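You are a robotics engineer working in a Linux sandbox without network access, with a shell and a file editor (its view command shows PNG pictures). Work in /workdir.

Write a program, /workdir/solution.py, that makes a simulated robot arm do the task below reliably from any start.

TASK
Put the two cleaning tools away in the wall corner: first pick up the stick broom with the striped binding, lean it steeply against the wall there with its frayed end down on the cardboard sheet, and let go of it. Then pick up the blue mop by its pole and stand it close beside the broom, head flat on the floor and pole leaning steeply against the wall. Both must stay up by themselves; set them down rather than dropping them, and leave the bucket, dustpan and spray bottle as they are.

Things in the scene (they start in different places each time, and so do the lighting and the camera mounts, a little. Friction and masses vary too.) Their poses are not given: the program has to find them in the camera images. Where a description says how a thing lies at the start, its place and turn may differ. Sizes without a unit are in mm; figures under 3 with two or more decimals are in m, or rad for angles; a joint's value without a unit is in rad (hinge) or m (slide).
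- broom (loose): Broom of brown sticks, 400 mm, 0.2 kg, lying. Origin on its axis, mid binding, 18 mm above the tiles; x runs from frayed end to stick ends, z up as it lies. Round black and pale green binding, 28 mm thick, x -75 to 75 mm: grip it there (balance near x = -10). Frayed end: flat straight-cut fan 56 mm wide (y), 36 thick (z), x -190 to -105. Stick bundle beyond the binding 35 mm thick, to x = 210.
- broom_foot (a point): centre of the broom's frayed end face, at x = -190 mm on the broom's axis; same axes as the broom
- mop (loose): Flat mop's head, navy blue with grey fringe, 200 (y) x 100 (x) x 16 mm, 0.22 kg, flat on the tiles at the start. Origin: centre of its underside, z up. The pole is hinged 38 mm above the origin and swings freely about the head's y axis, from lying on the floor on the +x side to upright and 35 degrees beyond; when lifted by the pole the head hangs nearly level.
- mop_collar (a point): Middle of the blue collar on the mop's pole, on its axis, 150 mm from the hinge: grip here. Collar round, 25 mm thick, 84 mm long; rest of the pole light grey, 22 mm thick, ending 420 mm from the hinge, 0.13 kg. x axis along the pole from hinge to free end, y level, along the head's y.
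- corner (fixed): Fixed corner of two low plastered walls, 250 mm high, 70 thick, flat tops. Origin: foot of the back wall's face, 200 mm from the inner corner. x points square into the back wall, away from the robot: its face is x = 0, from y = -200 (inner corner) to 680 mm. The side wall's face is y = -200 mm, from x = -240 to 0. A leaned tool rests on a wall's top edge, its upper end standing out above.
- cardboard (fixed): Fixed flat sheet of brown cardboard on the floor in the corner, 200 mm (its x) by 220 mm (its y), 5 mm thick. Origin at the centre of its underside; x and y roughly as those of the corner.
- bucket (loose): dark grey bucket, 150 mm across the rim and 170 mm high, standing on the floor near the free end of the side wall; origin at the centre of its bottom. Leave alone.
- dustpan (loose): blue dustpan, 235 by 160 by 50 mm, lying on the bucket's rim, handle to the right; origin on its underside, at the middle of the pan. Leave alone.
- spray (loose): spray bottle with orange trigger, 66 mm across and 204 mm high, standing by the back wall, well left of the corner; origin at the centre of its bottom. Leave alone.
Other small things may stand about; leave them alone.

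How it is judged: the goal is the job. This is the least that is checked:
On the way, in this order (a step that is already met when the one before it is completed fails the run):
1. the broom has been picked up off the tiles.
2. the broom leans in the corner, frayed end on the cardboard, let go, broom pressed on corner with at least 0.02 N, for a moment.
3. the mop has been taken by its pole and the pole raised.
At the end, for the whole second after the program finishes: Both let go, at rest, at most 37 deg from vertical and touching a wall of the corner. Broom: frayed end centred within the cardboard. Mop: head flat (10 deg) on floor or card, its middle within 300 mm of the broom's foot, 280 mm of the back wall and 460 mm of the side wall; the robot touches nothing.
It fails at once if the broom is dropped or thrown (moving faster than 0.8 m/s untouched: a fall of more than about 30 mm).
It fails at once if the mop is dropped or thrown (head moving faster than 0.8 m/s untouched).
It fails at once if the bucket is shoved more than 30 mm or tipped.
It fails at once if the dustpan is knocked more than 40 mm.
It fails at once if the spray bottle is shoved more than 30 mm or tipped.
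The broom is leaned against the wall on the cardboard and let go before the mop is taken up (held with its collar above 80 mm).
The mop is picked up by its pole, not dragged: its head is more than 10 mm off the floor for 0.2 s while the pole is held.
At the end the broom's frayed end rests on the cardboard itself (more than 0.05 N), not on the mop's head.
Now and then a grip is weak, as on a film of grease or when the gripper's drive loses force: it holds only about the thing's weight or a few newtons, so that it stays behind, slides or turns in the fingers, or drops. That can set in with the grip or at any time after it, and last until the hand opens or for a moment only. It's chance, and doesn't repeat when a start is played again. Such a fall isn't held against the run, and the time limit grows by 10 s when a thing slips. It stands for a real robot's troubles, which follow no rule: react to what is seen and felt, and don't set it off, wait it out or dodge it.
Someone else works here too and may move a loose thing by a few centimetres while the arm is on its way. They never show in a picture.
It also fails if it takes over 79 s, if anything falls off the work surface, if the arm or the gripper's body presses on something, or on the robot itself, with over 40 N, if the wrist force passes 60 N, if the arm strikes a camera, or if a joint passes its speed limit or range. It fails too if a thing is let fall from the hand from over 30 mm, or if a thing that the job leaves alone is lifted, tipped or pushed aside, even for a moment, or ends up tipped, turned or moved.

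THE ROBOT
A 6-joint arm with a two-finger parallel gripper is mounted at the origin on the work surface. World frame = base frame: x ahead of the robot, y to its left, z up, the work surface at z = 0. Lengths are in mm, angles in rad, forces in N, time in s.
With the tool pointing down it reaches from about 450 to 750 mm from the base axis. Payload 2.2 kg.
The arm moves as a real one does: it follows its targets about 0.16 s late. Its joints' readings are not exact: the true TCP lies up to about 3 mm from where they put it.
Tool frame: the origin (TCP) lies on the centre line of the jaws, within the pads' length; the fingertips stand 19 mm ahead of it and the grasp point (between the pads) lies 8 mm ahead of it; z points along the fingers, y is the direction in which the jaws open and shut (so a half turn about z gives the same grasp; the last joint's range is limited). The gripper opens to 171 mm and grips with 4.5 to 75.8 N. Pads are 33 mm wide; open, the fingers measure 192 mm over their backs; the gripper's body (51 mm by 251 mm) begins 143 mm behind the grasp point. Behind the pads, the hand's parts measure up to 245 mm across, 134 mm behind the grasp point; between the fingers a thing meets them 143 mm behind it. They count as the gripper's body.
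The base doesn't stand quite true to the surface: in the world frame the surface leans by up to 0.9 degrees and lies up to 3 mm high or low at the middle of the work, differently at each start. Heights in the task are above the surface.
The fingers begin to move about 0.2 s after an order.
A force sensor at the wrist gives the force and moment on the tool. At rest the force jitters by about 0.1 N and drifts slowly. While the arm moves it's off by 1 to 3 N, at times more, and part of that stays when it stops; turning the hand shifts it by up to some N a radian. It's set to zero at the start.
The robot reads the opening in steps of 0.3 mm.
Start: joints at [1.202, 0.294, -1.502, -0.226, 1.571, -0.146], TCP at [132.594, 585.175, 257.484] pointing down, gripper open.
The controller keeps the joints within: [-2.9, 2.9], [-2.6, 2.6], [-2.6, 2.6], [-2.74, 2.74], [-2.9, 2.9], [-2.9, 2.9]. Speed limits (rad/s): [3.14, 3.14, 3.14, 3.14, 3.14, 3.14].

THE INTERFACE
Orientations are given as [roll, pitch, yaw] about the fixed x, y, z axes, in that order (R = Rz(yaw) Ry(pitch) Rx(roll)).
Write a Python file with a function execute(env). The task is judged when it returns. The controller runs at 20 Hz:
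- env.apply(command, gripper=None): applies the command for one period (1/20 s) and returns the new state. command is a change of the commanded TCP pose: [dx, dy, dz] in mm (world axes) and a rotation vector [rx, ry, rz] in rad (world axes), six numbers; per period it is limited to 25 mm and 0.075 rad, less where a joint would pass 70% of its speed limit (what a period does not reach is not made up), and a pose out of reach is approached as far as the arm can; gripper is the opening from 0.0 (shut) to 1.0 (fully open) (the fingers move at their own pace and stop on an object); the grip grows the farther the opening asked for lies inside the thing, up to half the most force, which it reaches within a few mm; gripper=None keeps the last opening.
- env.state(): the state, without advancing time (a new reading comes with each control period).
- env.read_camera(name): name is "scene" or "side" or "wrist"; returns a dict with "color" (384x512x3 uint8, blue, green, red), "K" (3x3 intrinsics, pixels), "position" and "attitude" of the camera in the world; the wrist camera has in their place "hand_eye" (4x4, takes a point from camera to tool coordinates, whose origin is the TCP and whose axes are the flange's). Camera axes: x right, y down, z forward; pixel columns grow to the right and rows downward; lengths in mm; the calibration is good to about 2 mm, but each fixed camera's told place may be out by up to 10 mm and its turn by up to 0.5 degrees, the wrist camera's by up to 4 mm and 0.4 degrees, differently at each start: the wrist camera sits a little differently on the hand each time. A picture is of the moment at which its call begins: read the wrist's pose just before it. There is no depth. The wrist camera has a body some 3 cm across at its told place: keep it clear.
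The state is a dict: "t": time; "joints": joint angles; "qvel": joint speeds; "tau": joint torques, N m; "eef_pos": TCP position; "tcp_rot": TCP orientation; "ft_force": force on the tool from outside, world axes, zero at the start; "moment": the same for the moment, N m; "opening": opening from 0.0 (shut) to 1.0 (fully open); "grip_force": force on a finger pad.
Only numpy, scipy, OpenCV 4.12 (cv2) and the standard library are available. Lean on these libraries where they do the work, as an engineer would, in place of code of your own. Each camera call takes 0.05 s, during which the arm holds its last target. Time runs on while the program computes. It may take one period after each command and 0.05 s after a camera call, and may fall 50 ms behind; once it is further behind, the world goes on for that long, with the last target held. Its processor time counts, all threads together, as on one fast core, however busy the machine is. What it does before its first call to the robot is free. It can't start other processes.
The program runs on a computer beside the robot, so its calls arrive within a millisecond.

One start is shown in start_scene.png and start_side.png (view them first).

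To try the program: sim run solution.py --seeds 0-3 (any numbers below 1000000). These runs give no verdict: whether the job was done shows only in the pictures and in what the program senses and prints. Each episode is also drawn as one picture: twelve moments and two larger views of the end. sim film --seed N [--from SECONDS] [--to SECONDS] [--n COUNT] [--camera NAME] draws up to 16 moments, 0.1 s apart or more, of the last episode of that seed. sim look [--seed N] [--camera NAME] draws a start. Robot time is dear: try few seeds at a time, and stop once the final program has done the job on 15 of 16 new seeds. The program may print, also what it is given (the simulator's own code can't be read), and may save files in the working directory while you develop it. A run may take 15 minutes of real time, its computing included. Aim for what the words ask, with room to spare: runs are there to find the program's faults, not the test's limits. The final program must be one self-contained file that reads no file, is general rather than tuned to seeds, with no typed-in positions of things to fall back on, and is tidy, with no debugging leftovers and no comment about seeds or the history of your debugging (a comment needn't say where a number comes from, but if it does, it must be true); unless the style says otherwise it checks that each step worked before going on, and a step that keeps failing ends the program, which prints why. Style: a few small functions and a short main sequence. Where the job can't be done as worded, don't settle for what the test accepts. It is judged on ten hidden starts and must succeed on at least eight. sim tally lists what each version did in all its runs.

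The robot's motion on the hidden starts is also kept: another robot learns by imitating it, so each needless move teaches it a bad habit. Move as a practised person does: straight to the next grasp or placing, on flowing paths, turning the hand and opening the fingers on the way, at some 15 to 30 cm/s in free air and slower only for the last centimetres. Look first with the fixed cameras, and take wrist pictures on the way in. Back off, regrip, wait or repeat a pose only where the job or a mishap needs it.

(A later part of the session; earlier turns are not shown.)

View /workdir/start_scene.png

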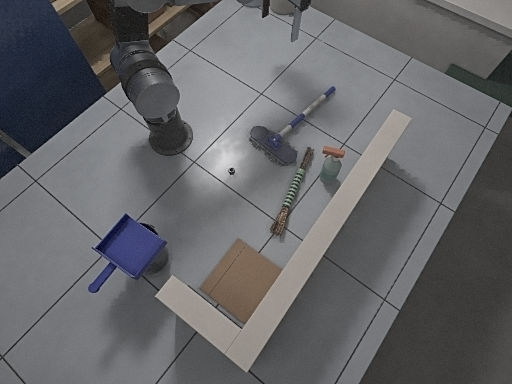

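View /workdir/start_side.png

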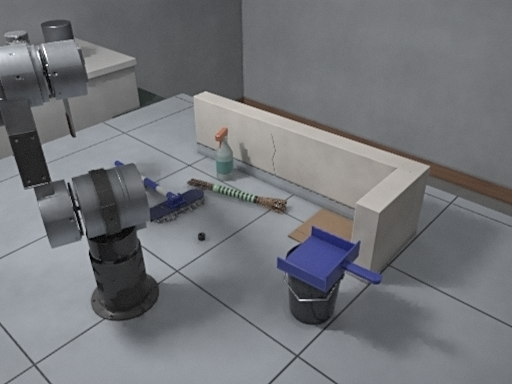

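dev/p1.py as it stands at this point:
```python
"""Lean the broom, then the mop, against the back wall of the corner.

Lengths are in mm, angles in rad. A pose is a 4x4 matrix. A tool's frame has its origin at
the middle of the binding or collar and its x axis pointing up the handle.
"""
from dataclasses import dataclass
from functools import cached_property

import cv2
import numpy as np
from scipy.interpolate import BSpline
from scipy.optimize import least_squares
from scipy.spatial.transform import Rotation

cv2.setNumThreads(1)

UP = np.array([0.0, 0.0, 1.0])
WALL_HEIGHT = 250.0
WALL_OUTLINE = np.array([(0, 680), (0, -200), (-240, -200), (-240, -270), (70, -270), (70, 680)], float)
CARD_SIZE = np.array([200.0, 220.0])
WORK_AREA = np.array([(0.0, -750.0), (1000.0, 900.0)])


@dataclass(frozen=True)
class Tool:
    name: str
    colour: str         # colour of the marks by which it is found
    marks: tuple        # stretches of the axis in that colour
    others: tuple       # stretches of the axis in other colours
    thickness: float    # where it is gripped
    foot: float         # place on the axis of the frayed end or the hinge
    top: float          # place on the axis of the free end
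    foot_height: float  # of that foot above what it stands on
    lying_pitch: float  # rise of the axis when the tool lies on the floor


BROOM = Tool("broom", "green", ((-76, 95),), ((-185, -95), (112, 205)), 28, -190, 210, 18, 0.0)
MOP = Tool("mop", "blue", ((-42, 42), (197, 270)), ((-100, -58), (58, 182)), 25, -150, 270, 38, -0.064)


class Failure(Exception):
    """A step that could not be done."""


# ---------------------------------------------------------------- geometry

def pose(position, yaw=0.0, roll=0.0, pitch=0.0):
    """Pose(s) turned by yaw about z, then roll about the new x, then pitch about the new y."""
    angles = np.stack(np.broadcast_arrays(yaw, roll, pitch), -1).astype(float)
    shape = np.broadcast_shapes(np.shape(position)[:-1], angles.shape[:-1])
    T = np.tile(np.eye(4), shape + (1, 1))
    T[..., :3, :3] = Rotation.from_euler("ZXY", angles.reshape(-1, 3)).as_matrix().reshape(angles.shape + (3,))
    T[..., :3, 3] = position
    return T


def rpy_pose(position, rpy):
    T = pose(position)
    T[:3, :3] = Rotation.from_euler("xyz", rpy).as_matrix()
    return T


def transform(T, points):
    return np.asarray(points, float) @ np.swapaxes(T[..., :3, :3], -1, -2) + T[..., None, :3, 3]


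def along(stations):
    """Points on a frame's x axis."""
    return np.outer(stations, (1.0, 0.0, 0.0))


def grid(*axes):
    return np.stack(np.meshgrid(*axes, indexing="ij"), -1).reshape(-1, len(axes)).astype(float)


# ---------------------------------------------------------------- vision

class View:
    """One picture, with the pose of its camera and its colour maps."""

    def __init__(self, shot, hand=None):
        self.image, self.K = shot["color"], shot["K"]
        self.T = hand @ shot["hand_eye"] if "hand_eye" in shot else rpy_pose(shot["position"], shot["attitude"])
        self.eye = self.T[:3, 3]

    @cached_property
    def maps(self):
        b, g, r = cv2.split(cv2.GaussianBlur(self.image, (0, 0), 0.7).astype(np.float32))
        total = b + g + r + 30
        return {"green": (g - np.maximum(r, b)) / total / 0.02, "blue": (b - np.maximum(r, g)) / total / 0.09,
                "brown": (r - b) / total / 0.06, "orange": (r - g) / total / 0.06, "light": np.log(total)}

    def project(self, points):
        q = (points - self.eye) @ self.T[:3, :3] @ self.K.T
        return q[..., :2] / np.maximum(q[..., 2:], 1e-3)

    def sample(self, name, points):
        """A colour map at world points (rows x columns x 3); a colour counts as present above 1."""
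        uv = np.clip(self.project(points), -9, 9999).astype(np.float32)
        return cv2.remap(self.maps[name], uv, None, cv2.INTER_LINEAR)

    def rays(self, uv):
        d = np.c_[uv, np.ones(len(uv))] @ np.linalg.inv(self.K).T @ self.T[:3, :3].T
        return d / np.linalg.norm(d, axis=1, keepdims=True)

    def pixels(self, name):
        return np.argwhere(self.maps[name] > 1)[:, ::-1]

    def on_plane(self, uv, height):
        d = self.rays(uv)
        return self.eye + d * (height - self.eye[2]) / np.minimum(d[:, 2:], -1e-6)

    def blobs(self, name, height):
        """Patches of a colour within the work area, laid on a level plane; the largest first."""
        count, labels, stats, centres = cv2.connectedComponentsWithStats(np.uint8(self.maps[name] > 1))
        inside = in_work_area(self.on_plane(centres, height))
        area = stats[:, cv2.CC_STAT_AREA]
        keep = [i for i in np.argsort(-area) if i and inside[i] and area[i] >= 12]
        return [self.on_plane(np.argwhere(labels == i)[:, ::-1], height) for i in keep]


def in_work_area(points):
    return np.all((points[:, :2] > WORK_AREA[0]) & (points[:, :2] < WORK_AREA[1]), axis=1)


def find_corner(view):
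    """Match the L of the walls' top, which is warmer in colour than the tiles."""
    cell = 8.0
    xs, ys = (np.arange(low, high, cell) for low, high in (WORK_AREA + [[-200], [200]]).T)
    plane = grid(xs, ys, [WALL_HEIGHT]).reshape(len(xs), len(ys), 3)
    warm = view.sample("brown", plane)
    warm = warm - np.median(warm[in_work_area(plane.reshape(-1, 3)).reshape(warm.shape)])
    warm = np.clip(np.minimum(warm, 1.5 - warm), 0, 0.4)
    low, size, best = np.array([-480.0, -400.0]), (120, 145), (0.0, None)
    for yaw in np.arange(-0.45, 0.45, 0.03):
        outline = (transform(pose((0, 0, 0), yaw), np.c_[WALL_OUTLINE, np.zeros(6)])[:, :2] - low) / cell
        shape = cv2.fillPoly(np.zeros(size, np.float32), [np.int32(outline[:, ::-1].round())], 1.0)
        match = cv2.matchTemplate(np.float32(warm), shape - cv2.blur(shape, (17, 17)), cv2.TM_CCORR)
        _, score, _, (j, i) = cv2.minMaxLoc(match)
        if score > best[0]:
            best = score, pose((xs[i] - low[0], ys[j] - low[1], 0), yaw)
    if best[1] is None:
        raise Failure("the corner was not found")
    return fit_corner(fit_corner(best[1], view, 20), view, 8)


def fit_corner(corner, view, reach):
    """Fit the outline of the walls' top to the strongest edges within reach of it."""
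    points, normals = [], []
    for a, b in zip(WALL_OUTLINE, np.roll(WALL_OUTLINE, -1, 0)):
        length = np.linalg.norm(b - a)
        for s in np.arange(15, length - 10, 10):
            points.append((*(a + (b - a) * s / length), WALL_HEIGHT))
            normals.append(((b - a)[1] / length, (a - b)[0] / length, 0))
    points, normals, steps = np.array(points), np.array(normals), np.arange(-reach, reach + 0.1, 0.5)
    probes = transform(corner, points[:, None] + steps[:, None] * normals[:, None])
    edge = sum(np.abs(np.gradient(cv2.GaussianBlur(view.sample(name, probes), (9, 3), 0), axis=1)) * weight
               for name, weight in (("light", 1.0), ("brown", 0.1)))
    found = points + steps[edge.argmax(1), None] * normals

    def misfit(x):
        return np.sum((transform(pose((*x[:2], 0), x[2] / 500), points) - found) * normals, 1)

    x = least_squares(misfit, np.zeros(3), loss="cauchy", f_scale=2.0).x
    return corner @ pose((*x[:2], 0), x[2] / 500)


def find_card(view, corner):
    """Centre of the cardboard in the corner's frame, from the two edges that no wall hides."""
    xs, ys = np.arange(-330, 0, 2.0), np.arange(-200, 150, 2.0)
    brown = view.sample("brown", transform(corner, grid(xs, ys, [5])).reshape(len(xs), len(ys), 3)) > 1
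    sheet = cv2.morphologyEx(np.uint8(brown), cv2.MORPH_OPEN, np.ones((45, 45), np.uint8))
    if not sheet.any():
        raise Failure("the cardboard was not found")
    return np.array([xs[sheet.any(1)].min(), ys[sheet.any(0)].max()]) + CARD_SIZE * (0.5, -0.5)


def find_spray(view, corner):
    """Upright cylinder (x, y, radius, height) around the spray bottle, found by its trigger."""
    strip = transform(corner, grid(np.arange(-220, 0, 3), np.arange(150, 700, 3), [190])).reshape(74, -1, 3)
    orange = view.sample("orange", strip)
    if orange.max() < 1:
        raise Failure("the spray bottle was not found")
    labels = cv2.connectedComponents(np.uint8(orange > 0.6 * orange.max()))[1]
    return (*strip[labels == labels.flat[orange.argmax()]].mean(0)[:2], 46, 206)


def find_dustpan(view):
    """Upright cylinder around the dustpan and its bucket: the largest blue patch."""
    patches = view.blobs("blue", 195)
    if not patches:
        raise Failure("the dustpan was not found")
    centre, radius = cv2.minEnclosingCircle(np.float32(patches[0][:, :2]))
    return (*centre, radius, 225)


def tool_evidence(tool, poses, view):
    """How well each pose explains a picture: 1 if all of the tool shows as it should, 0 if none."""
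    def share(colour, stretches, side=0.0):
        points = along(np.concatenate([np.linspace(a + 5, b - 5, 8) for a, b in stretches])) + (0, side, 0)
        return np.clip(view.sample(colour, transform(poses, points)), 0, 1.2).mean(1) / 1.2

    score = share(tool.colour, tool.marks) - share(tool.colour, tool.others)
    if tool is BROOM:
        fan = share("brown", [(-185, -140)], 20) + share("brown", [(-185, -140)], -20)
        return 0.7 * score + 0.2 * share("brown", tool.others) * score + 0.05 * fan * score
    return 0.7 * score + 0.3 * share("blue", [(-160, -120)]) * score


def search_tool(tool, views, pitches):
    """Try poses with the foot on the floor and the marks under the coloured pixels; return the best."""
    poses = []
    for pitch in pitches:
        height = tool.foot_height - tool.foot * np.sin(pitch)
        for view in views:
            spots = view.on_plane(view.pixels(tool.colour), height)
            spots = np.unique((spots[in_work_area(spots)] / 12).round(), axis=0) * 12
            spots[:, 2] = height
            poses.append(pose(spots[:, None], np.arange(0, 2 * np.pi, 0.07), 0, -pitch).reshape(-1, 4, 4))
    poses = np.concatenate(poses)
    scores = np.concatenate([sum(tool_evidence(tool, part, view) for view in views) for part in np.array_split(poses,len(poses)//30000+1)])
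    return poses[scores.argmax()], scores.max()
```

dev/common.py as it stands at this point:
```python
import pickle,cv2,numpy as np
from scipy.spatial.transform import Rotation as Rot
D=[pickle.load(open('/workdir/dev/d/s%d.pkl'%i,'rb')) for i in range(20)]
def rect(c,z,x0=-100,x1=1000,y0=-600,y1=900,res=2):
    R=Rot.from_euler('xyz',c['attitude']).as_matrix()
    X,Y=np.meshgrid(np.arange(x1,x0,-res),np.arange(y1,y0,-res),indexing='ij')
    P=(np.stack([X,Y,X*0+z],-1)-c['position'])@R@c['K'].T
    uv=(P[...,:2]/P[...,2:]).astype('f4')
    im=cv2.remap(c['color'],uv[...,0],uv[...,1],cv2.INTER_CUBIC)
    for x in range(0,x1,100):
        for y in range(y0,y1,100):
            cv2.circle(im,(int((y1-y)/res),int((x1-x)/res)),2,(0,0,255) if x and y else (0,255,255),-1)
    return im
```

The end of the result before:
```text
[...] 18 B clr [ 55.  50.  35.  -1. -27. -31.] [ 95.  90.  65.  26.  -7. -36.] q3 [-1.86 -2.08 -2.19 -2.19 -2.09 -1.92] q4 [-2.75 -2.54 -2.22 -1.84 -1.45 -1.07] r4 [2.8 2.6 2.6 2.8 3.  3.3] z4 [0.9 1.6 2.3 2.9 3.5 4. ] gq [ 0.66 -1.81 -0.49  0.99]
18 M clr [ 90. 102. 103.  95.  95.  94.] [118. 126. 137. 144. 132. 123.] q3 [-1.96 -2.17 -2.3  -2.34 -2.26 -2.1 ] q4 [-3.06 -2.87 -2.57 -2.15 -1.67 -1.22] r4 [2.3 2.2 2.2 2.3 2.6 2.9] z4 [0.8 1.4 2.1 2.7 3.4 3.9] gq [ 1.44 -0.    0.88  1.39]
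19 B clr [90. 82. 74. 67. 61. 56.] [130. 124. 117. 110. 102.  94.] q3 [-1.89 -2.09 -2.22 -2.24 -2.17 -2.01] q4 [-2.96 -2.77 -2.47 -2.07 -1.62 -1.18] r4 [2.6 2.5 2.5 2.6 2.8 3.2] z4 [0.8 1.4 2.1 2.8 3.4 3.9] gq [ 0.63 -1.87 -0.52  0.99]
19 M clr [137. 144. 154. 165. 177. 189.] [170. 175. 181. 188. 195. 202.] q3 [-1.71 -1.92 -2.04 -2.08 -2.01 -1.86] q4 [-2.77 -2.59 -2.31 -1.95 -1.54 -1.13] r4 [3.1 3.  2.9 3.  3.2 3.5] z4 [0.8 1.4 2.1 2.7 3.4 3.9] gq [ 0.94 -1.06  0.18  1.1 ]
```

```bash
cd /workdir; cat > solution.py <<'E'
"""Lean the broom, then the mop, against the back wall of the corner.

Lengths are in mm, angles in rad, poses are 4x4 matrices.
Hand frame: origin at the grasp point, z from the fingertips to the wrist, x towards the camera.
Tool frame: origin in the middle of the binding or collar, x up the handle, y level.
A grip is the pose of the hand in the tool's frame.
"""
from collections import deque
from dataclasses import dataclass
from functools import cached_property

import cv2
import numpy as np
from scipy.interpolate import BSpline
from scipy.optimize import least_squares
from scipy.spatial.transform import Rotation

cv2.setNumThreads(1)

PERIOD = 0.05
TRAVEL_SPEED, TOUCH_SPEED, ACCELERATION = 270.0, 30.0, 650.0
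FULL_OPENING = 171.0
FINGER_GAP = 30.0  # the jaws open this much wider than a handle
ATTEMPTS = 4
START_TCP = ((132.594, 585.175, 257.484), (np.pi, 0.0, 1.348))
SHOULDER_HEIGHT, SIDE_OFFSET, UPPER_ARM, FOREARM, WRIST_LINK, HAND_LENGTH = 319.22, 87.45, 314.66, 287.18, 222.44, 306.57
JOINT_LIMITS = np.array([2.9, 2.6, 2.6, 2.74, 2.9, 2.9])

UP = np.array([0.0, 0.0, 1.0])
WORK_AREA = np.array([(0.0, -750.0), (1000.0, 900.0)])
WALL_HEIGHT = 250.0
WALL_OUTLINE = np.array([(0, 680), (0, -200), (-240, -200), (-240, -270), (70, -270), (70, 680)], float)
CARD_SIZE = np.array([200.0, 220.0])


@dataclass(frozen=True)
class Tool:
    name: str
    colour: str         # of the marks by which it is found
    marks: tuple        # stretches of the axis in that colour
    others: tuple       # stretches of the axis in other colours
    thickness: float    # where it is gripped
    holds: tuple        # places on the axis where it may be gripped
    foot: float         # place on the axis of the frayed end or the hinge
    top: float          # place on the axis of the free end
    foot_height: float  # of the foot when the tool lies on the floor
    lying_rise: float   # slope of the axis then
    tip_gap: float      # left between the fingertips and the floor


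BROOM = Tool("broom", "green", ((-76, 95),), ((-185, -95), (112, 205)), 28, (-45, -25, -5, 15), -190, 210, 18, 0.0, 4)
MOP = Tool("mop", "blue", ((-42, 42), (197, 270)), ((-100, -58), (58, 182)), 25, (-22, -11, 0), -150, 270, 38, -0.064, 7)


class Failure(Exception):
    """The job cannot go on."""


class Mishap(Exception):
    """An attempt went wrong and may be made again."""


# ---------------------------------------------------------------- geometry

def pose(position=(0, 0, 0), yaw=0.0, roll=0.0, pitch=0.0):
    """Pose(s) turned by yaw about z, then by roll about the new x, then by pitch about the new y."""
    angles = np.stack(np.broadcast_arrays(yaw, roll, pitch), -1).astype(float)
    T = np.tile(np.eye(4), np.broadcast_shapes(np.shape(position)[:-1], angles.shape[:-1]) + (1, 1))
    T[..., :3, :3] = Rotation.from_euler("ZXY", angles.reshape(-1, 3)).as_matrix().reshape(angles.shape + (3,))
    T[..., :3, 3] = position
    return T


def pose_of(coords):
    return pose(coords[..., :3], *np.moveaxis(coords[..., 3:], -1, 0))


def coords_of(T):
    """Position, yaw, roll and pitch; the yaw is within half a turn of the bearing from the base."""
    yaw, roll, pitch = Rotation.from_matrix(T[:3, :3]).as_euler("ZXY")
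    bearing = np.arctan2(T[1, 3], T[0, 3])
    return np.r_[T[:3, 3], bearing + (yaw - bearing + np.pi) % (2 * np.pi) - np.pi, roll, pitch]


def rpy_pose(position, rpy):
    T = pose(position)
    T[:3, :3] = Rotation.from_euler("xyz", rpy).as_matrix()
    return T


def transform(T, points):
    return np.asarray(points, float) @ np.swapaxes(T[..., :3, :3], -1, -2) + T[..., None, :3, 3]


def along(places):
    """Points on a frame's x axis."""
    return np.multiply.outer(places, (1.0, 0.0, 0.0))


def grid(*axes):
    return np.stack(np.meshgrid(*axes, indexing="ij"), -1).reshape(-1, len(axes)).astype(float)


def box(frame, low, high):
    """An obstacle: the transform from the world to its centre, and its half sizes."""
    low, high = np.array(low, float), np.array(high, float)
    return np.linalg.inv(frame @ pose((low + high) / 2)), (high - low) / 2


def clearance(points, boxes):
    """Least distance of each set of points (..., n, 3) from the boxes, negative inside one."""
    flat = np.float32(points.reshape(-1, 3).T)
    least = np.full(flat.shape[1], np.inf, np.float32)
    for T, half in boxes:
        over = np.abs(np.float32(T[:3, :3]) @ flat + np.float32(T[:3, 3:])) - np.float32(half[:, None])
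        least = np.minimum(least, np.linalg.norm(np.maximum(over, 0), axis=0) + np.minimum(over.max(0), 0))
    return least.reshape(points.shape[:-1]).min(-1)


def shortfall(value, wanted):
    """0 if the value is as large as wanted, 1 if it is zero, and growing fast below that."""
    return np.maximum(1 - value / wanted, 0) ** 2


# ---------------------------------------------------------------- vision

class View:
    """One picture, with the pose of its camera and its colour maps."""

    def __init__(self, shot, tcp):
        self.image, self.K, self.on_wrist = shot["color"], shot["K"], "hand_eye" in shot
        self.T = tcp @ shot["hand_eye"] if self.on_wrist else rpy_pose(shot["position"], shot["attitude"])
        self.eye = self.T[:3, 3]
        self.last_row = 262 if self.on_wrist else 380  # below it the gripper's body is in the way

    @cached_property
    def maps(self):
        """A colour counts as present where its map exceeds 1."""
        b, g, r = cv2.split(np.float32(cv2.GaussianBlur(self.image, (0, 0), 0.7)))
        total = b + g + r + 30
        return {"green": (g - np.maximum(r, b)) / (0.02 * total), "blue": (b - np.maximum(r, g)) / (0.09 * total),
                "brown": (r - b) / (0.06 * total), "orange": (r - g) / (0.06 * total), "light": np.log(total)}

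    def project(self, points):
        q = (points - self.eye) @ (self.T[:3, :3] @ self.K.T)
        return q[..., :2] / np.maximum(q[..., 2:], 1e-3)

    def shows(self, uv):
        return np.all((uv > 3) & (uv < (508, self.last_row)), axis=-1)

    def sample(self, name, points):
        """A colour map at world points (rows, columns, 3)."""
        uv = np.float32(np.clip(self.project(points), -9, 9999))
        return cv2.remap(self.maps[name], uv, None, cv2.INTER_LINEAR)

    def pixels(self, colour):
        return np.argwhere(self.maps[colour] > 1)[:, ::-1]

    def on_plane(self, uv, height):
        rays = np.c_[uv, np.ones(len(uv))] @ np.linalg.inv(self.K).T @ self.T[:3, :3].T
        return self.eye + rays * (height - self.eye[2]) / np.minimum(rays[:, 2:], -1e-6)


def in_work_area(points):
    return np.all((points[..., :2] > WORK_AREA[0]) & (points[..., :2] < WORK_AREA[1]), axis=-1)


def level_grid(xs, ys, height):
    return grid(xs, ys, [height]).reshape(len(xs), len(ys), 3)


def box_around(points, least_width, height):
    centre, size, angle = cv2.minAreaRect(np.float32(points[:, :2]))
    half = np.maximum(size, least_width) / 2
    return box(pose((*centre, 0), np.radians(angle)), (*-half, -50), (*half, height))


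def find_corner(view):
    """Match the L of the walls' top, which is warmer in colour than the tiles but not brown."""
    cell, low, best = 8.0, np.array([-480.0, -400.0]), (0.0, None)
    plane = level_grid(*(np.arange(a - 200, b + 200, cell) for a, b in WORK_AREA.T), WALL_HEIGHT)
    warm = view.sample("brown", plane)
    warm -= np.median(warm[in_work_area(plane)])
    warm = np.clip(np.minimum(warm, 1.5 - warm), 0, 0.4)
    for yaw in np.arange(-0.45, 0.45, 0.03):
        outline = (WALL_OUTLINE @ pose(yaw=yaw)[:2, :2].T - low) / cell
        shape = cv2.fillPoly(np.zeros((120, 145), np.float32), [np.int32(outline[:, ::-1].round())], 1.0)
        match = cv2.matchTemplate(warm, shape - cv2.blur(shape, (17, 17)), cv2.TM_CCORR)
        _, score, _, (j, i) = cv2.minMaxLoc(match)
        if score > best[0]:
            best = score, pose((*(plane[i, j, :2] - low), 0), yaw)
    if best[1] is None:
        raise Failure("the corner was not found")
    return fit_corner(fit_corner(best[1], view, 20), view, 8)


def fit_corner(corner, view, reach):
    """Fit the outline of the walls' top to the strongest edges within reach of it."""
    points, normals = [], []
    for a, b in zip(WALL_OUTLINE, np.roll(WALL_OUTLINE, -1, 0)):
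        length = np.linalg.norm(b - a)
        for s in np.arange(15, length - 10, 10):
            points.append((*(a + (b - a) * s / length), WALL_HEIGHT))
            normals.append(((b - a)[1] / length, (a - b)[0] / length, 0))
    points, normals, steps = np.array(points), np.array(normals), np.arange(-reach, reach + 0.1, 0.5)
    probes = transform(corner, points[:, None] + steps[:, None] * normals[:, None])
    edge = sum(np.abs(np.gradient(cv2.GaussianBlur(view.sample(name, probes), (9, 3), 0), axis=1)) * weight
               for name, weight in (("light", 1.0), ("brown", 0.3)))
    found = points + steps[edge.argmax(1), None] * normals

    def moved(x):
        return pose((*x[:2], 0), x[2] / 500)

    fit = least_squares(lambda x: np.sum((transform(moved(x), points) - found) * normals, 1), np.zeros(3),
                        loss="cauchy", f_scale=3.0, xtol=1e-3)
    return corner @ moved(fit.x)


def find_card(view, corner):
    """Centre of the cardboard in the corner's frame, from the two edges that no wall hides."""
    plane = level_grid(np.arange(-330, 0, 2), np.arange(-200, 150, 2), 5)
    brown = np.uint8(view.sample("brown", transform(corner, plane)) > 1)
    sheet = plane[cv2.morphologyEx(brown, cv2.MORPH_OPEN, np.ones((45, 45), np.uint8)) > 0]
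    if not len(sheet):
        raise Failure("the cardboard was not found")
    return np.array([sheet[:, 0].min(), sheet[:, 1].max()]) + CARD_SIZE * (0.5, -0.5)


def find_spray(view, corner):
    """A box around the spray bottle, found by its trigger; None if that is not wholly in view."""
    strip = transform(corner, level_grid(np.arange(-200, 0, 3), np.arange(200, 680, 3), 192))
    orange = view.sample("orange", strip) * (view.sample("light", strip) > np.log(240))
    labels = cv2.connectedComponents(np.uint8(orange > 0.6 * orange.max()))[1]
    trigger = strip[labels == labels.flat[orange.argmax()]]
    if orange.max() > 1 and 120 < len(trigger) < 700 and view.shows(view.project(trigger)).all():
        return box_around(trigger, 66, 206)
    return None


def find_dustpan(view):
    """A box around the dustpan and the bucket under it: the largest blue patch."""
    _, labels, stats, centres = cv2.connectedComponentsWithStats(np.uint8(view.maps["blue"] > 1))
    areas = (stats[:, cv2.CC_STAT_AREA] * in_work_area(view.on_plane(centres, 195)))[1:]
    if not areas.any():
        raise Failure("the dustpan was not found")
    return box_around(view.on_plane(np.argwhere(labels == areas.argmax() + 1)[:, ::-1], 195), 160, 225)


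def evidence(tool, poses, view):
    """How well each pose explains a picture: 1 if all of the tool shows as it should, 0 if none does."""
    def share(colour, stretches):
        points = along(np.concatenate([np.linspace(a + 4, b - 4, 14 // len(stretches)) for a, b in stretches]))
        return np.clip(view.sample(colour, transform(poses, points)), 0, 1.2).mean(1) / 1.2

    marked = share(tool.colour, tool.marks) - share(tool.colour, tool.others)
    rest = share("brown", tool.others) if tool is BROOM else share("blue", [(-160, -118)])
    return marked * (0.7 + 0.3 * rest)


def best_pose(tool, poses, views):
    scores = np.concatenate([sum(evidence(tool, poses[i:i + 8000], view) for view in views)
                             for i in range(0, len(poses), 8000)])
    return poses[scores.argmax()], scores.max()


def mark_ends(tool, T, view):
    """The ends of the marks near where pose T puts them: (place on the axis, pixel, whether the mark ends there)."""
    pixels, ends = view.pixels(tool.colour), []
    for stretch in tool.marks:
        points = transform(T, along(stretch))
        a, b = view.project(points)
        scale = view.K[0, 0] / np.linalg.norm(points - view.eye, axis=1).min()  # pixels a mm
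        length = np.linalg.norm(b - a)
        ahead = (b - a) / length
        frame = np.array([ahead, (-ahead[1], ahead[0])])
        u, v = frame @ (pixels - a).T
        near = (np.abs(v) < 27 * scale) & (np.abs(u - length / 2) < length / 2 + 27 * scale)
        u, v = u[near], v[near]
        if len(u) < 0.12 * length * tool.thickness * scale or len(u) < 10 or np.ptp(u) < 0.35 * length:
            continue
        line = np.polyfit(u, v, 1)
        core = u[np.abs(v - np.polyval(line, u)) < max(6 * scale, 1.5)]
        if len(core) < 5:
            continue
        for place, end, outward in zip(stretch, np.percentile(core, (0.5, 99.5)), (-3, 3)):
            uv = a + np.array([end, np.polyval(line, end)]) @ frame
            ends.append((place, uv, view.shows(uv + outward * ahead), frame / scale))
    return ends


def fit_tool(tool, T, views, freedom):
    """Refine a pose to the marks seen; freedom is how far it may move in its own x, y, z, yaw and pitch."""
    sights = [(view, *end) for view in views for end in mark_ends(tool, T, view)]
    if not sights:
        return None

    def moved(x):
        x = x * freedom
        return T @ pose(x[:3], x[3], 0, x[4])

    def misfit(x):
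        M, errors = moved(x), [x]
        for view, place, uv, is_end, to_mm in sights:
            ray = M[:3, 3] + place * M[:3, 0] - view.eye
            slant = ray @ M[:3, 0] / np.linalg.norm(ray)
            error = to_mm @ (view.project(ray + view.eye) - uv)
            errors.append(error * (0.5 * is_end, 1) / (2.0 if view.on_wrist else 8.0))
        return np.concatenate(errors)

    return moved(least_squares(misfit, np.zeros(5), loss="soft_l1", xtol=1e-3, ftol=1e-3).x)


def frayed_end_first(T, views):
    """The broom's pose or its reverse, whichever has the wide fan and the broad green band in place."""
    def likeness(T, view):
        fan = np.clip(view.sample("brown", transform(T, level_grid(np.arange(-180, -110, 5), np.arange(-28, 29, 4), 0))), 0, 2)
        band = view.sample("green", transform(T, level_grid(np.arange(72, 92, 2), np.arange(-8, 9, 4), 0)))
        return min(fan[:, :7].mean(), fan[:, 8:].mean()) + np.clip(band, 0, 4).mean()

    reverse = T @ pose((sum(BROOM.marks[0]), 0, 0), np.pi)
    return max((T, reverse), key=lambda T: sum(likeness(T, view) for view in views))


LYING, LOOSE, HELD = (40, 40, 1, 0.3, 0.005), (40, 40, 40, 0.3, 0.3), (30, 1, 5, 0.01, 0.3)


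def find_tool(tool, views, rises=(0.0,)):
    """Search the work area for the tool, its foot on the floor and its handle raised by one of the rises."""
    poses = []
    for rise in np.add(rises, tool.lying_rise):
        height = tool.foot_height - tool.foot * np.sin(rise)
        spots = np.concatenate([view.on_plane(view.pixels(tool.colour), height) for view in views])
        spots = np.unique((spots[in_work_area(spots), :2] / 14).round(), axis=0) * 14
        poses.append(pose(np.c_[spots, np.full(len(spots), height)][:, None], np.arange(0, 6.28, 0.07), 0, -rise))
    poses = np.concatenate(poses).reshape(-1, 4, 4)
    T, score = best_pose(tool, poses, views) if len(poses) else (None, 0)
    T = fit_tool(tool, T, views, LYING if T[2, 0] < 0.05 else LOOSE) if score > 0.45 else None
    if T is None:
        raise Failure(f"the {tool.name} was not found")
    return frayed_end_first(T, views) if tool is BROOM and T[2, 0] < 0.1 else T


def track_tool(tool, T, view):
    """The tool's pose in a new picture, if it is within a few centimetres of T."""
    moves = grid(np.arange(-50, 51, 10), np.arange(-56, 57, 8), [0], np.arange(-0.2, 0.21, 0.1))
    found, score = best_pose(tool, T @ pose(moves[:, :3], moves[:, 3]), [view])
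    if evidence(tool, T[None], view)[0] > score - 0.1:
        found = T
    return fit_tool(tool, found, [view], LYING) if score > 0.2 else None


# ---------------------------------------------------------------- planning

def joints_for(hands):
    """Joint angles for hand poses, how far each is from the arm's limits, and where the wrist's root is."""
    wrist = hands[..., :3, 3] + HAND_LENGTH * hands[..., :3, 2]
    radius = np.sqrt(np.maximum(wrist[..., 0] ** 2 + wrist[..., 1] ** 2 - SIDE_OFFSET ** 2, 1))
    q1 = np.arctan2(wrist[..., 1], wrist[..., 0]) - np.arctan2(SIDE_OFFSET, radius)
    R = (pose(yaw=-q1) @ hands)[..., :3, :3]
    pitch, roll = np.arctan2(R[..., 0, 2], R[..., 2, 2]), -np.arcsin(np.clip(R[..., 1, 2], -1, 1))
    out = radius - WRIST_LINK * np.cos(pitch)
    up = wrist[..., 2] + WRIST_LINK * np.sin(pitch) - SHOULDER_HEIGHT
    span = np.hypot(out, up)
    bend = np.arccos(np.clip((span ** 2 - UPPER_ARM ** 2 - FOREARM ** 2) / (2 * UPPER_ARM * FOREARM), -1, 1))
    q2 = np.arctan2(out, up) - np.arctan2(FOREARM * np.sin(bend), UPPER_ARM + FOREARM * np.cos(bend))
    q = np.stack([q1, q2, -bend, pitch + np.pi / 2 - q2 - bend, roll + np.pi / 2, -np.arctan2(R[..., 1, 0], R[..., 1, 1])], -1)
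    margin = np.minimum.reduce([(JOINT_LIMITS - np.abs(q)).min(-1), (UPPER_ARM + FOREARM - 5 - span) / 100,
                                (out - 150) / 150, (up + SHOULDER_HEIGHT - 100) / 300])
    return q, margin, np.stack([out * np.cos(q1), out * np.sin(q1), up + SHOULDER_HEIGHT - 50], -1)


def fingertips(tool):
    back = (tool.thickness + FINGER_GAP) / 2 + 8
    return grid([-16.5, 16.5], [-back, back], [-11])


def hand_points(tool):
    """Points on the outside of the fingers, the gripper's body, the camera and the wrist."""
    return np.r_[fingertips(tool), fingertips(tool) + 70 * UP, grid([-26, 26], np.linspace(-126, 126, 9), [142]),
                 grid([-26, 26], [-126, 0, 126], [228]), grid([-26, 26], [-126, 126], [185]),
                 [(88, 0, 212), (45, 0, 300), (0, -45, 300), (0, 45, 300)]]


def tool_points(tool):
    """Points on the outside of a carried tool; the mop's head is taken to turn with the pole."""
    handle = grid(np.linspace(tool.foot + 60, tool.top, 8), [-15, 15], [0])
    foot = grid([0], [-28, 28], [0]) if tool is BROOM else grid([-30], np.linspace(-105, 105, 5), [-40, 0, 40])
    return np.r_[handle, foot + along(tool.foot)]


def tool_boxes(tool, T):
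    handle = box(T, (tool.foot, -20, -18), (tool.top, 20, 18))
    if tool is BROOM:
        return [handle]
    hinge = transform(T, along([tool.foot]))[0]
    return [handle, box(pose(hinge, coords_of(T)[3]), (-50, -110, -40), (50, 110, 0))]


def strain(hands, points, boxes, room):
    """Cost of hand poses: too little room around the points on them, or too near the arm's limits."""
    _, margin, wrist_root = joints_for(hands)
    points = np.concatenate([transform(hands, points), wrist_root[..., None, :]], -2)
    return shortfall(clearance(points, boxes), room) + shortfall(margin, 0.25)


class Site:
    """What is known of the corner and of the things about it."""

    def __init__(self, view):
        self.corner = find_corner(view)
        self.card = find_card(view, self.corner)
        self.spray, self.dustpan = find_spray(view, self.corner), find_dustpan(view)
        if self.spray is None:
            raise Failure("the spray bottle was not found")
        self.tools = {tool: find_tool(tool, [view]) for tool in (BROOM, MOP)}

    def obstacles(self, handled):
        walls = [box(self.corner, (0, -270, -50), (70, 680, WALL_HEIGHT)),
                 box(self.corner, (-240, -270, -50), (70, -200, WALL_HEIGHT))]
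        tools = [b for tool, T in self.tools.items() if tool is not handled for b in tool_boxes(tool, T)]
        return walls + tools + [self.spray, self.dustpan, box(pose(), (-80, -80, -50), (80, 80, 400))]

    def leaning(self, tool, lean):
        """Pose of the tool leaning on the back wall: the broom on the card, the mop's head just beside it."""
        if tool is BROOM:
            side, height = self.card[1] + 30, 5 + 18 * np.sin(lean)
        else:
            side, height = self.card[1] + CARD_SIZE[1] / 2 + 120, tool.foot_height
        distance = (WALL_HEIGHT - height) * np.tan(lean) + tool.thickness / 2 / np.cos(lean)
        return self.corner @ pose((-distance, side, height), pitch=lean - np.pi / 2) @ pose(along(-tool.foot))


def choose_lean(site, tool, grips):
    """For each grip the least cost of leaning the tool with it, and the angle that gives it."""
    leans = np.radians([20, 23, 26])
    hands = np.array([site.leaning(tool, lean) @ grips for lean in leans])
    cost = strain(hands, hand_points(tool), site.obstacles(tool), 20) + 0.5 * (leans - leans[0])[:, None]
    return cost.min(0), leans[cost.argmin(0)]


def plan_grips(site, tool):
    """Grips, slanted up the handle and rolled about it, each with what it costs apart from the pick."""
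    hold, roll, slant = grid(tool.holds, np.arange(-0.48, 0.49, 0.08), np.radians(np.arange(5, 46, 5))).T
    T, grips = site.tools[tool], pose(along(hold), 0, roll, slant)
    normals = pose(roll=roll)[:, :3, 2]
    lowest = transform(T @ grips, fingertips(tool))[..., 2].min(1)
    raised = np.maximum((tool.tip_gap - lowest) / np.cos(roll), -4)
    grips[:, :3, 3] += normals * raised[:, None]
    bite = 11 * np.cos(slant) + 8 * np.sin(slant) - raised  # of the pads beyond the axis
    cost = shortfall(bite, 10) + 0.5 * roll ** 2 + 0.5 * (slant - 0.52) ** 2 + ((hold + 5) / 200) ** 2
    return grips, cost + choose_lean(site, tool, grips)[0]


def choose_grip(site, tool, grips, cost, kept=None):
    """The cheapest grip for the tool where it now is; an earlier choice is kept unless clearly worse."""
    cost = cost + 2 * strain(site.tools[tool] @ grips, hand_points(tool), site.obstacles(tool), 35)
    if kept is not None and cost[kept] < cost.min() + 0.1:
        return kept
    return cost.argmin()


def spline(controls, count):
    """Samples of the clamped cubic B-spline(s) with the control points (n, ..., 6)."""
    knots = np.r_[0, 0, 0, np.linspace(0, 1, len(controls) - 2), 1, 1, 1]
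    return BSpline(knots, controls, 3)(np.linspace(0, 1, count))


def plan_path(start, lead_out, lead_in, goal, offset, points, boxes, away):
    """Hand poses along the shortest clear curve of a frame, from start to goal and pulled to the two leads.

    The four are coordinates of that frame, in which the hand is at offset. Detours go up or away from the wall.
    """
    back, lift, early = grid([0, 50, 100, 160], [0, 50, 110], [-0.2, 0, 0.2]).T
    middles = []
    for share in (1 / 3, 2 / 3):
        middle = lead_out + np.c_[np.full((len(back), 4), share), share + early, share + early] * (lead_in - lead_out)
        middle[:, :3] += np.outer(back, away) + np.outer(lift, UP)
        middles.append(middle)
    controls = np.array(np.broadcast_arrays(start, lead_out, *middles, lead_in, goal))
    hands = pose_of(spline(controls, 26)) @ offset
    length = np.linalg.norm(np.diff(hands[..., :3, 3], axis=0), axis=-1).sum(0)
    cost = strain(hands, points, boxes, 45).sum(0) + length / 300 + (back + lift) / 1000 + early ** 2
    return pose_of(spline(controls[:, cost.argmin()], 120)) @ offset


def pace(hands, speed, end_speed):
    """The poses for each period along a path, within the limits of speed, turn, joints and acceleration."""
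    turns = Rotation.from_matrix(hands[:, :3, :3])
    moves = np.diff(hands[:, :3, 3], axis=0)
    step = np.maximum.reduce([np.linalg.norm(moves, axis=1), 250 * (turns[1:] * turns[:-1].inv()).magnitude(),
                              190 * np.abs(np.diff(joints_for(hands)[0], axis=0)).max(1)]) + 1e-6
    way = np.r_[0, np.cumsum(step)]
    bend = np.linalg.norm(np.diff(moves / step[:, None], axis=0), axis=1) / step[1:]
    limit = np.r_[speed, np.minimum(TRAVEL_SPEED, np.sqrt(1.5 * ACCELERATION / (bend + 1e-9))), end_speed]
    limit = np.minimum(limit, np.maximum(end_speed, TOUCH_SPEED) + 3.2 * (way[-1] - way))
    v = np.sqrt((limit ** 2 + 2 * ACCELERATION * np.abs(way[:, None] - way)).min(1))
    times = np.r_[0, np.cumsum(2 * step / (v[1:] + v[:-1]))]
    ticks = np.linspace(0, times[-1], max(round(times[-1] / PERIOD), 1) + 1)[1:]
    paced = pose(np.column_stack([np.interp(ticks, times, x) for x in hands[:, :3, 3].T]))
    paced[:, :3, :3] = Slerp(times, turns)(ticks).as_matrix()
    return paced, np.interp(ticks, times, v)


# ---------------------------------------------------------------- the arm

TCP_TO_HAND = pose((0, 0, 8), roll=np.pi)


class Arm:
    """Streams hand poses to the controller and keeps track of the commanded one."""

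    def __init__(self, env):
        self.env, self.state = env, env.state()
        self.target = self.previous = rpy_pose(*START_TCP) @ TCP_TO_HAND
        self.speed, self.opening = 0.0, FULL_OPENING
        self.forces = deque([np.zeros(3)], maxlen=6)

    @property
    def hand(self):
        return rpy_pose(self.state["eef_pos"], self.state["tcp_rot"]) @ TCP_TO_HAND

    @property
    def gap(self):
        return self.state["opening"] * FULL_OPENING

    def look(self, camera):
        self.state = self.env.state()
        return View(self.env.read_camera(camera), rpy_pose(self.state["eef_pos"], self.state["tcp_rot"]))

    def step(self, hand, speed=0.0):
        """One period towards a pose, cut short where the controller would cut it."""
        old, new = (T @ np.linalg.inv(TCP_TO_HAND) for T in (self.target, hand))
        move, turn = new[:3, 3] - old[:3, 3], Rotation.from_matrix(new[:3, :3] @ old[:3, :3].T).as_rotvec()
        swing = np.abs(np.diff(joints_for(np.array([self.target, hand]))[0], axis=0)).max()
        command = np.r_[move, turn] / max(1, np.linalg.norm(move) / 24, np.linalg.norm(turn) / 0.07, swing / 0.1)
        old[:3, 3] += command[:3]
        old[:3, :3] = Rotation.from_rotvec(command[3:]).as_matrix() @ old[:3, :3]
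        self.previous, self.target, self.speed = self.target, old @ TCP_TO_HAND, speed
        self.state = self.env.apply(command, self.opening / FULL_OPENING)
        self.forces.append(self.state["ft_force"])

    def wait(self, done, seconds):
        for _ in range(round(seconds / PERIOD)):
            if done():
                break
            self.step(self.target)

    def run(self, path, end_speed=0.0):
        """Follow a path, yielding after each period the distance to its end."""
        for hand, speed in zip(*pace(path, self.speed, end_speed)):
            self.step(hand, speed)
            yield np.linalg.norm(path[-1, :3, 3] - hand[:3, 3])

    def touch(self, path, direction, force):
        """Follow a path slowly until something resists along the direction; say whether something did."""
        rest = np.median(self.forces, axis=0)
        for hand in [*path, *[path[-1]] * 4]:
            self.step(hand)
            if (rest - self.state["ft_force"]) @ direction > force:
                self.step(self.hand)
                return True
        return False

    def lead(self):
        """Coordinates a little ahead on the present course."""
        now = coords_of(self.target)
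        return now + 4 * (now - coords_of(self.previous))


def slide(T, direction, distance):
    """Poses at touching speed along a straight line."""
    steps = np.linspace(0, distance, max(round(distance / TOUCH_SPEED / PERIOD), 1) + 1)[1:]
    return pose(np.outer(steps, direction)) @ T


# ---------------------------------------------------------------- the steps

def way_in(T, grip):
    """Direction square to the handle along which the fingers pass on either side of it."""
    return np.cross(T[:3, 0], (T @ grip)[:3, 1])


def reach(arm, site, tool):
    """Bring the open jaws around the handle, correcting the aim with wrist pictures on the way in."""
    grips, cost = plan_grips(site, tool)
    choice = choose_grip(site, tool, grips, cost)
    arm.opening = tool.thickness + FINGER_GAP

    def aim(height):
        T = site.tools[tool]
        return coords_of(pose(height * way_in(T, grips[choice])) @ T @ grips[choice])

    path = plan_path(coords_of(arm.target), arm.lead(), aim(170), aim(12), pose(), hand_points(tool),
                     site.obstacles(tool), -site.corner[:3, 0])
    for distance in (130, 50):
        for left in arm.run(path, TOUCH_SPEED):
            if left < distance:
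                break
        view = arm.look("wrist")
        seen = track_tool(tool, site.tools[tool], view)
        if seen is None:
            raise Mishap(f"the {tool.name} is not where it was seen")
        site.tools[tool] = seen
        site.spray = find_spray(view, site.corner) or site.spray
        choice = choose_grip(site, tool, grips, cost, choice)
        controls = [coords_of(arm.target), arm.lead(), aim(12 + 0.6 * distance), aim(12 + 0.3 * distance), aim(12)]
        path = pose_of(spline(np.array(controls), 50))
    for _ in arm.run(path, TOUCH_SPEED):
        pass
    down = -way_in(site.tools[tool], grips[choice])
    if arm.touch(slide(arm.target, down, 12), down, 4.0):
        arm.step(pose(-2 * down) @ arm.target)


def close_on(arm, site, tool):
    """Shut the jaws and return the grip: they centre the handle and square it up."""
    arm.opening = 0.0
    arm.wait(lambda: arm.state["grip_force"] > 25 or arm.gap < 10, 1.2)
    if abs(arm.gap - tool.thickness) > 9:
        raise Mishap(f"the jaws shut to {arm.gap:.0f} mm, not on the {tool.name}'s handle")
    held = np.linalg.inv(arm.hand) @ site.tools[tool]
    return np.linalg.inv(centred(held))


def centred(held):
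    """A tool's pose in the hand, moved into the plane midway between the jaws."""
    square = Rotation.align_vectors([held[:3, 0] * (1, 0, 1)], [held[:3, 0]])[0]
    T = pose(held[:3, 3] * (1, 0, 1))
    T[:3, :3] = square.as_matrix() @ held[:3, :3]
    return T


def carry(arm, site, tool, grip):
    """Raise the handle and bring the foot to just above its place, a little steeper than it will lean."""
    lean = choose_lean(site, tool, grip[None])[1][0]
    foot = pose(along(tool.foot))
    offset = np.linalg.inv(foot) @ grip
    start = coords_of(arm.target @ np.linalg.inv(offset))
    goal = coords_of(site.leaning(tool, lean) @ foot) + (0, 0, 12, 0, 0, -0.08)
    lead_out = start + (0, 0, 55, 0, 0, 0.25 * (goal[5] - start[5]))
    lead_in = goal + np.r_[-15 * site.corner[:2, 0], 45, 0, 0, 0]
    points = np.r_[hand_points(tool), transform(np.linalg.inv(grip), tool_points(tool))]
    path = plan_path(start, lead_out, lead_in, goal, offset, points, site.obstacles(tool), -site.corner[:3, 0])
    for _ in arm.run(path, TOUCH_SPEED):
        if arm.gap < 12:
            raise Mishap(f"the {tool.name} slipped out of the hand")
    return grip


def set_down(arm, site, tool, grip):
    """Lower the foot until it bears, tip the handle about it until it meets the wall, and let go."""
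    if not arm.touch(slide(arm.target, -UP, 35), -UP, 3.0):
        print("no floor")
    arm.wait(lambda: False, 0.15)
    T = arm.target @ np.linalg.inv(grip)
    pivot = pose(transform(T, [(tool.foot, 0, -18 if tool is BROOM else 0)])[0], coords_of(site.corner)[3])
    tipping = pivot @ pose(pitch=np.arange(0.007, 0.18, 0.007)) @ np.linalg.inv(pivot) @ arm.target
    if not arm.touch(tipping, site.corner[:3, 0], 3.0):
        print("no wall")
    arm.opening = tool.thickness + FINGER_GAP
    arm.wait(lambda: arm.gap > tool.thickness + 15, 1.0)
    site.tools[tool] = arm.hand @ np.linalg.inv(grip)


def back_off(arm, distance, end_speed):
    path = arm.target @ pose(np.outer(np.linspace(0, distance, 20), UP))
    for _ in arm.run(path, end_speed):
        pass


def execute(env):
    arm = Arm(env)
    site = Site(arm.look("scene"))
    for tool in (BROOM, MOP):
        reach(arm, site, tool)
        grip = carry(arm, site, tool, close_on(arm, site, tool))
        set_down(arm, site, tool, grip)
        back_off(arm, 90, 150 if tool is BROOM else 0)
E
sed -i 's/import Rotation$/import Rotation, Slerp/' solution.py
cat > dev/t3.py <<'E'
from common import *
import sys,time; sys.path.insert(0,'/workdir')
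from solution import *
np.set_printoptions(precision=2,suppress=True,linewidth=220)
for i,d in enumerate(D):
    t=time.process_time();v=View(d['scene'],None);site=Site(v);t1=time.process_time()
    for tool in (BROOM,MOP):
        t2=time.process_time();grips,cost=plan_grips(site,tool);t3=time.process_time();k=choose_grip(site,tool,grips,cost);t4=time.process_time()
        T=site.tools[tool];g=grips[k];lean=choose_lean(site,tool,g[None])[1][0]
        P=site.leaning(tool,lean)
        q,m,_=joints_for(np.array([T@g,P@g]))
        c=coords_of(g)
        print(i,tool.name,'yaw %.0f'%np.degrees(coords_of(T)[3]),'grip',c[:3].round(),np.degrees(c[4:]).round(),'lean',np.degrees(lean).round(),'clr',clearance(transform(np.array([T@g,P@g]),hand_points(tool)),site.obstacles(tool)).round(),'margin',m,'t %.2f %.2f %.3f'%(t1-t,t3-t2,t4-t3))
        site.tools[tool]=P
E
cd dev; OMP_NUM_THREADS=1 python3 t3.py
```

```text
0 broom yaw 83 grip [-25.  -0.   2.] [ 0. 20.] lean 20.0 clr [39. 28.] margin [0.34 0.41] t 0.17 0.01 0.003
0 mop yaw 76 grip [-11.   0.  -4.] [ 0. 30.] lean 20.0 clr [245.  20.] margin [0.38 0.28] t 0.17 0.01 0.002
1 broom yaw 65 grip [-25.  -0.   2.] [ 0. 20.] lean 20.0 clr [39. 28.] margin [0.49 0.37] t 0.16 0.01 0.003
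1 mop yaw 87 grip [-11.   0.  -4.] [ 0. 25.] lean 20.0 clr [114.  20.] margin [0.32 0.35] t 0.16 0.01 0.002
Traceback (most recent call last):
  File "/workdir/dev/t3.py", line 6, in <module>
    t=time.process_time();v=View(d['scene'],None);site=Site(v);t1=time.process_time()
                                                       ~~~~^^^
  File "/workdir/solution.py", line 414, in __init__
    raise Failure("the spray bottle was not found")
solution.Failure: the spray bottle was not found
```

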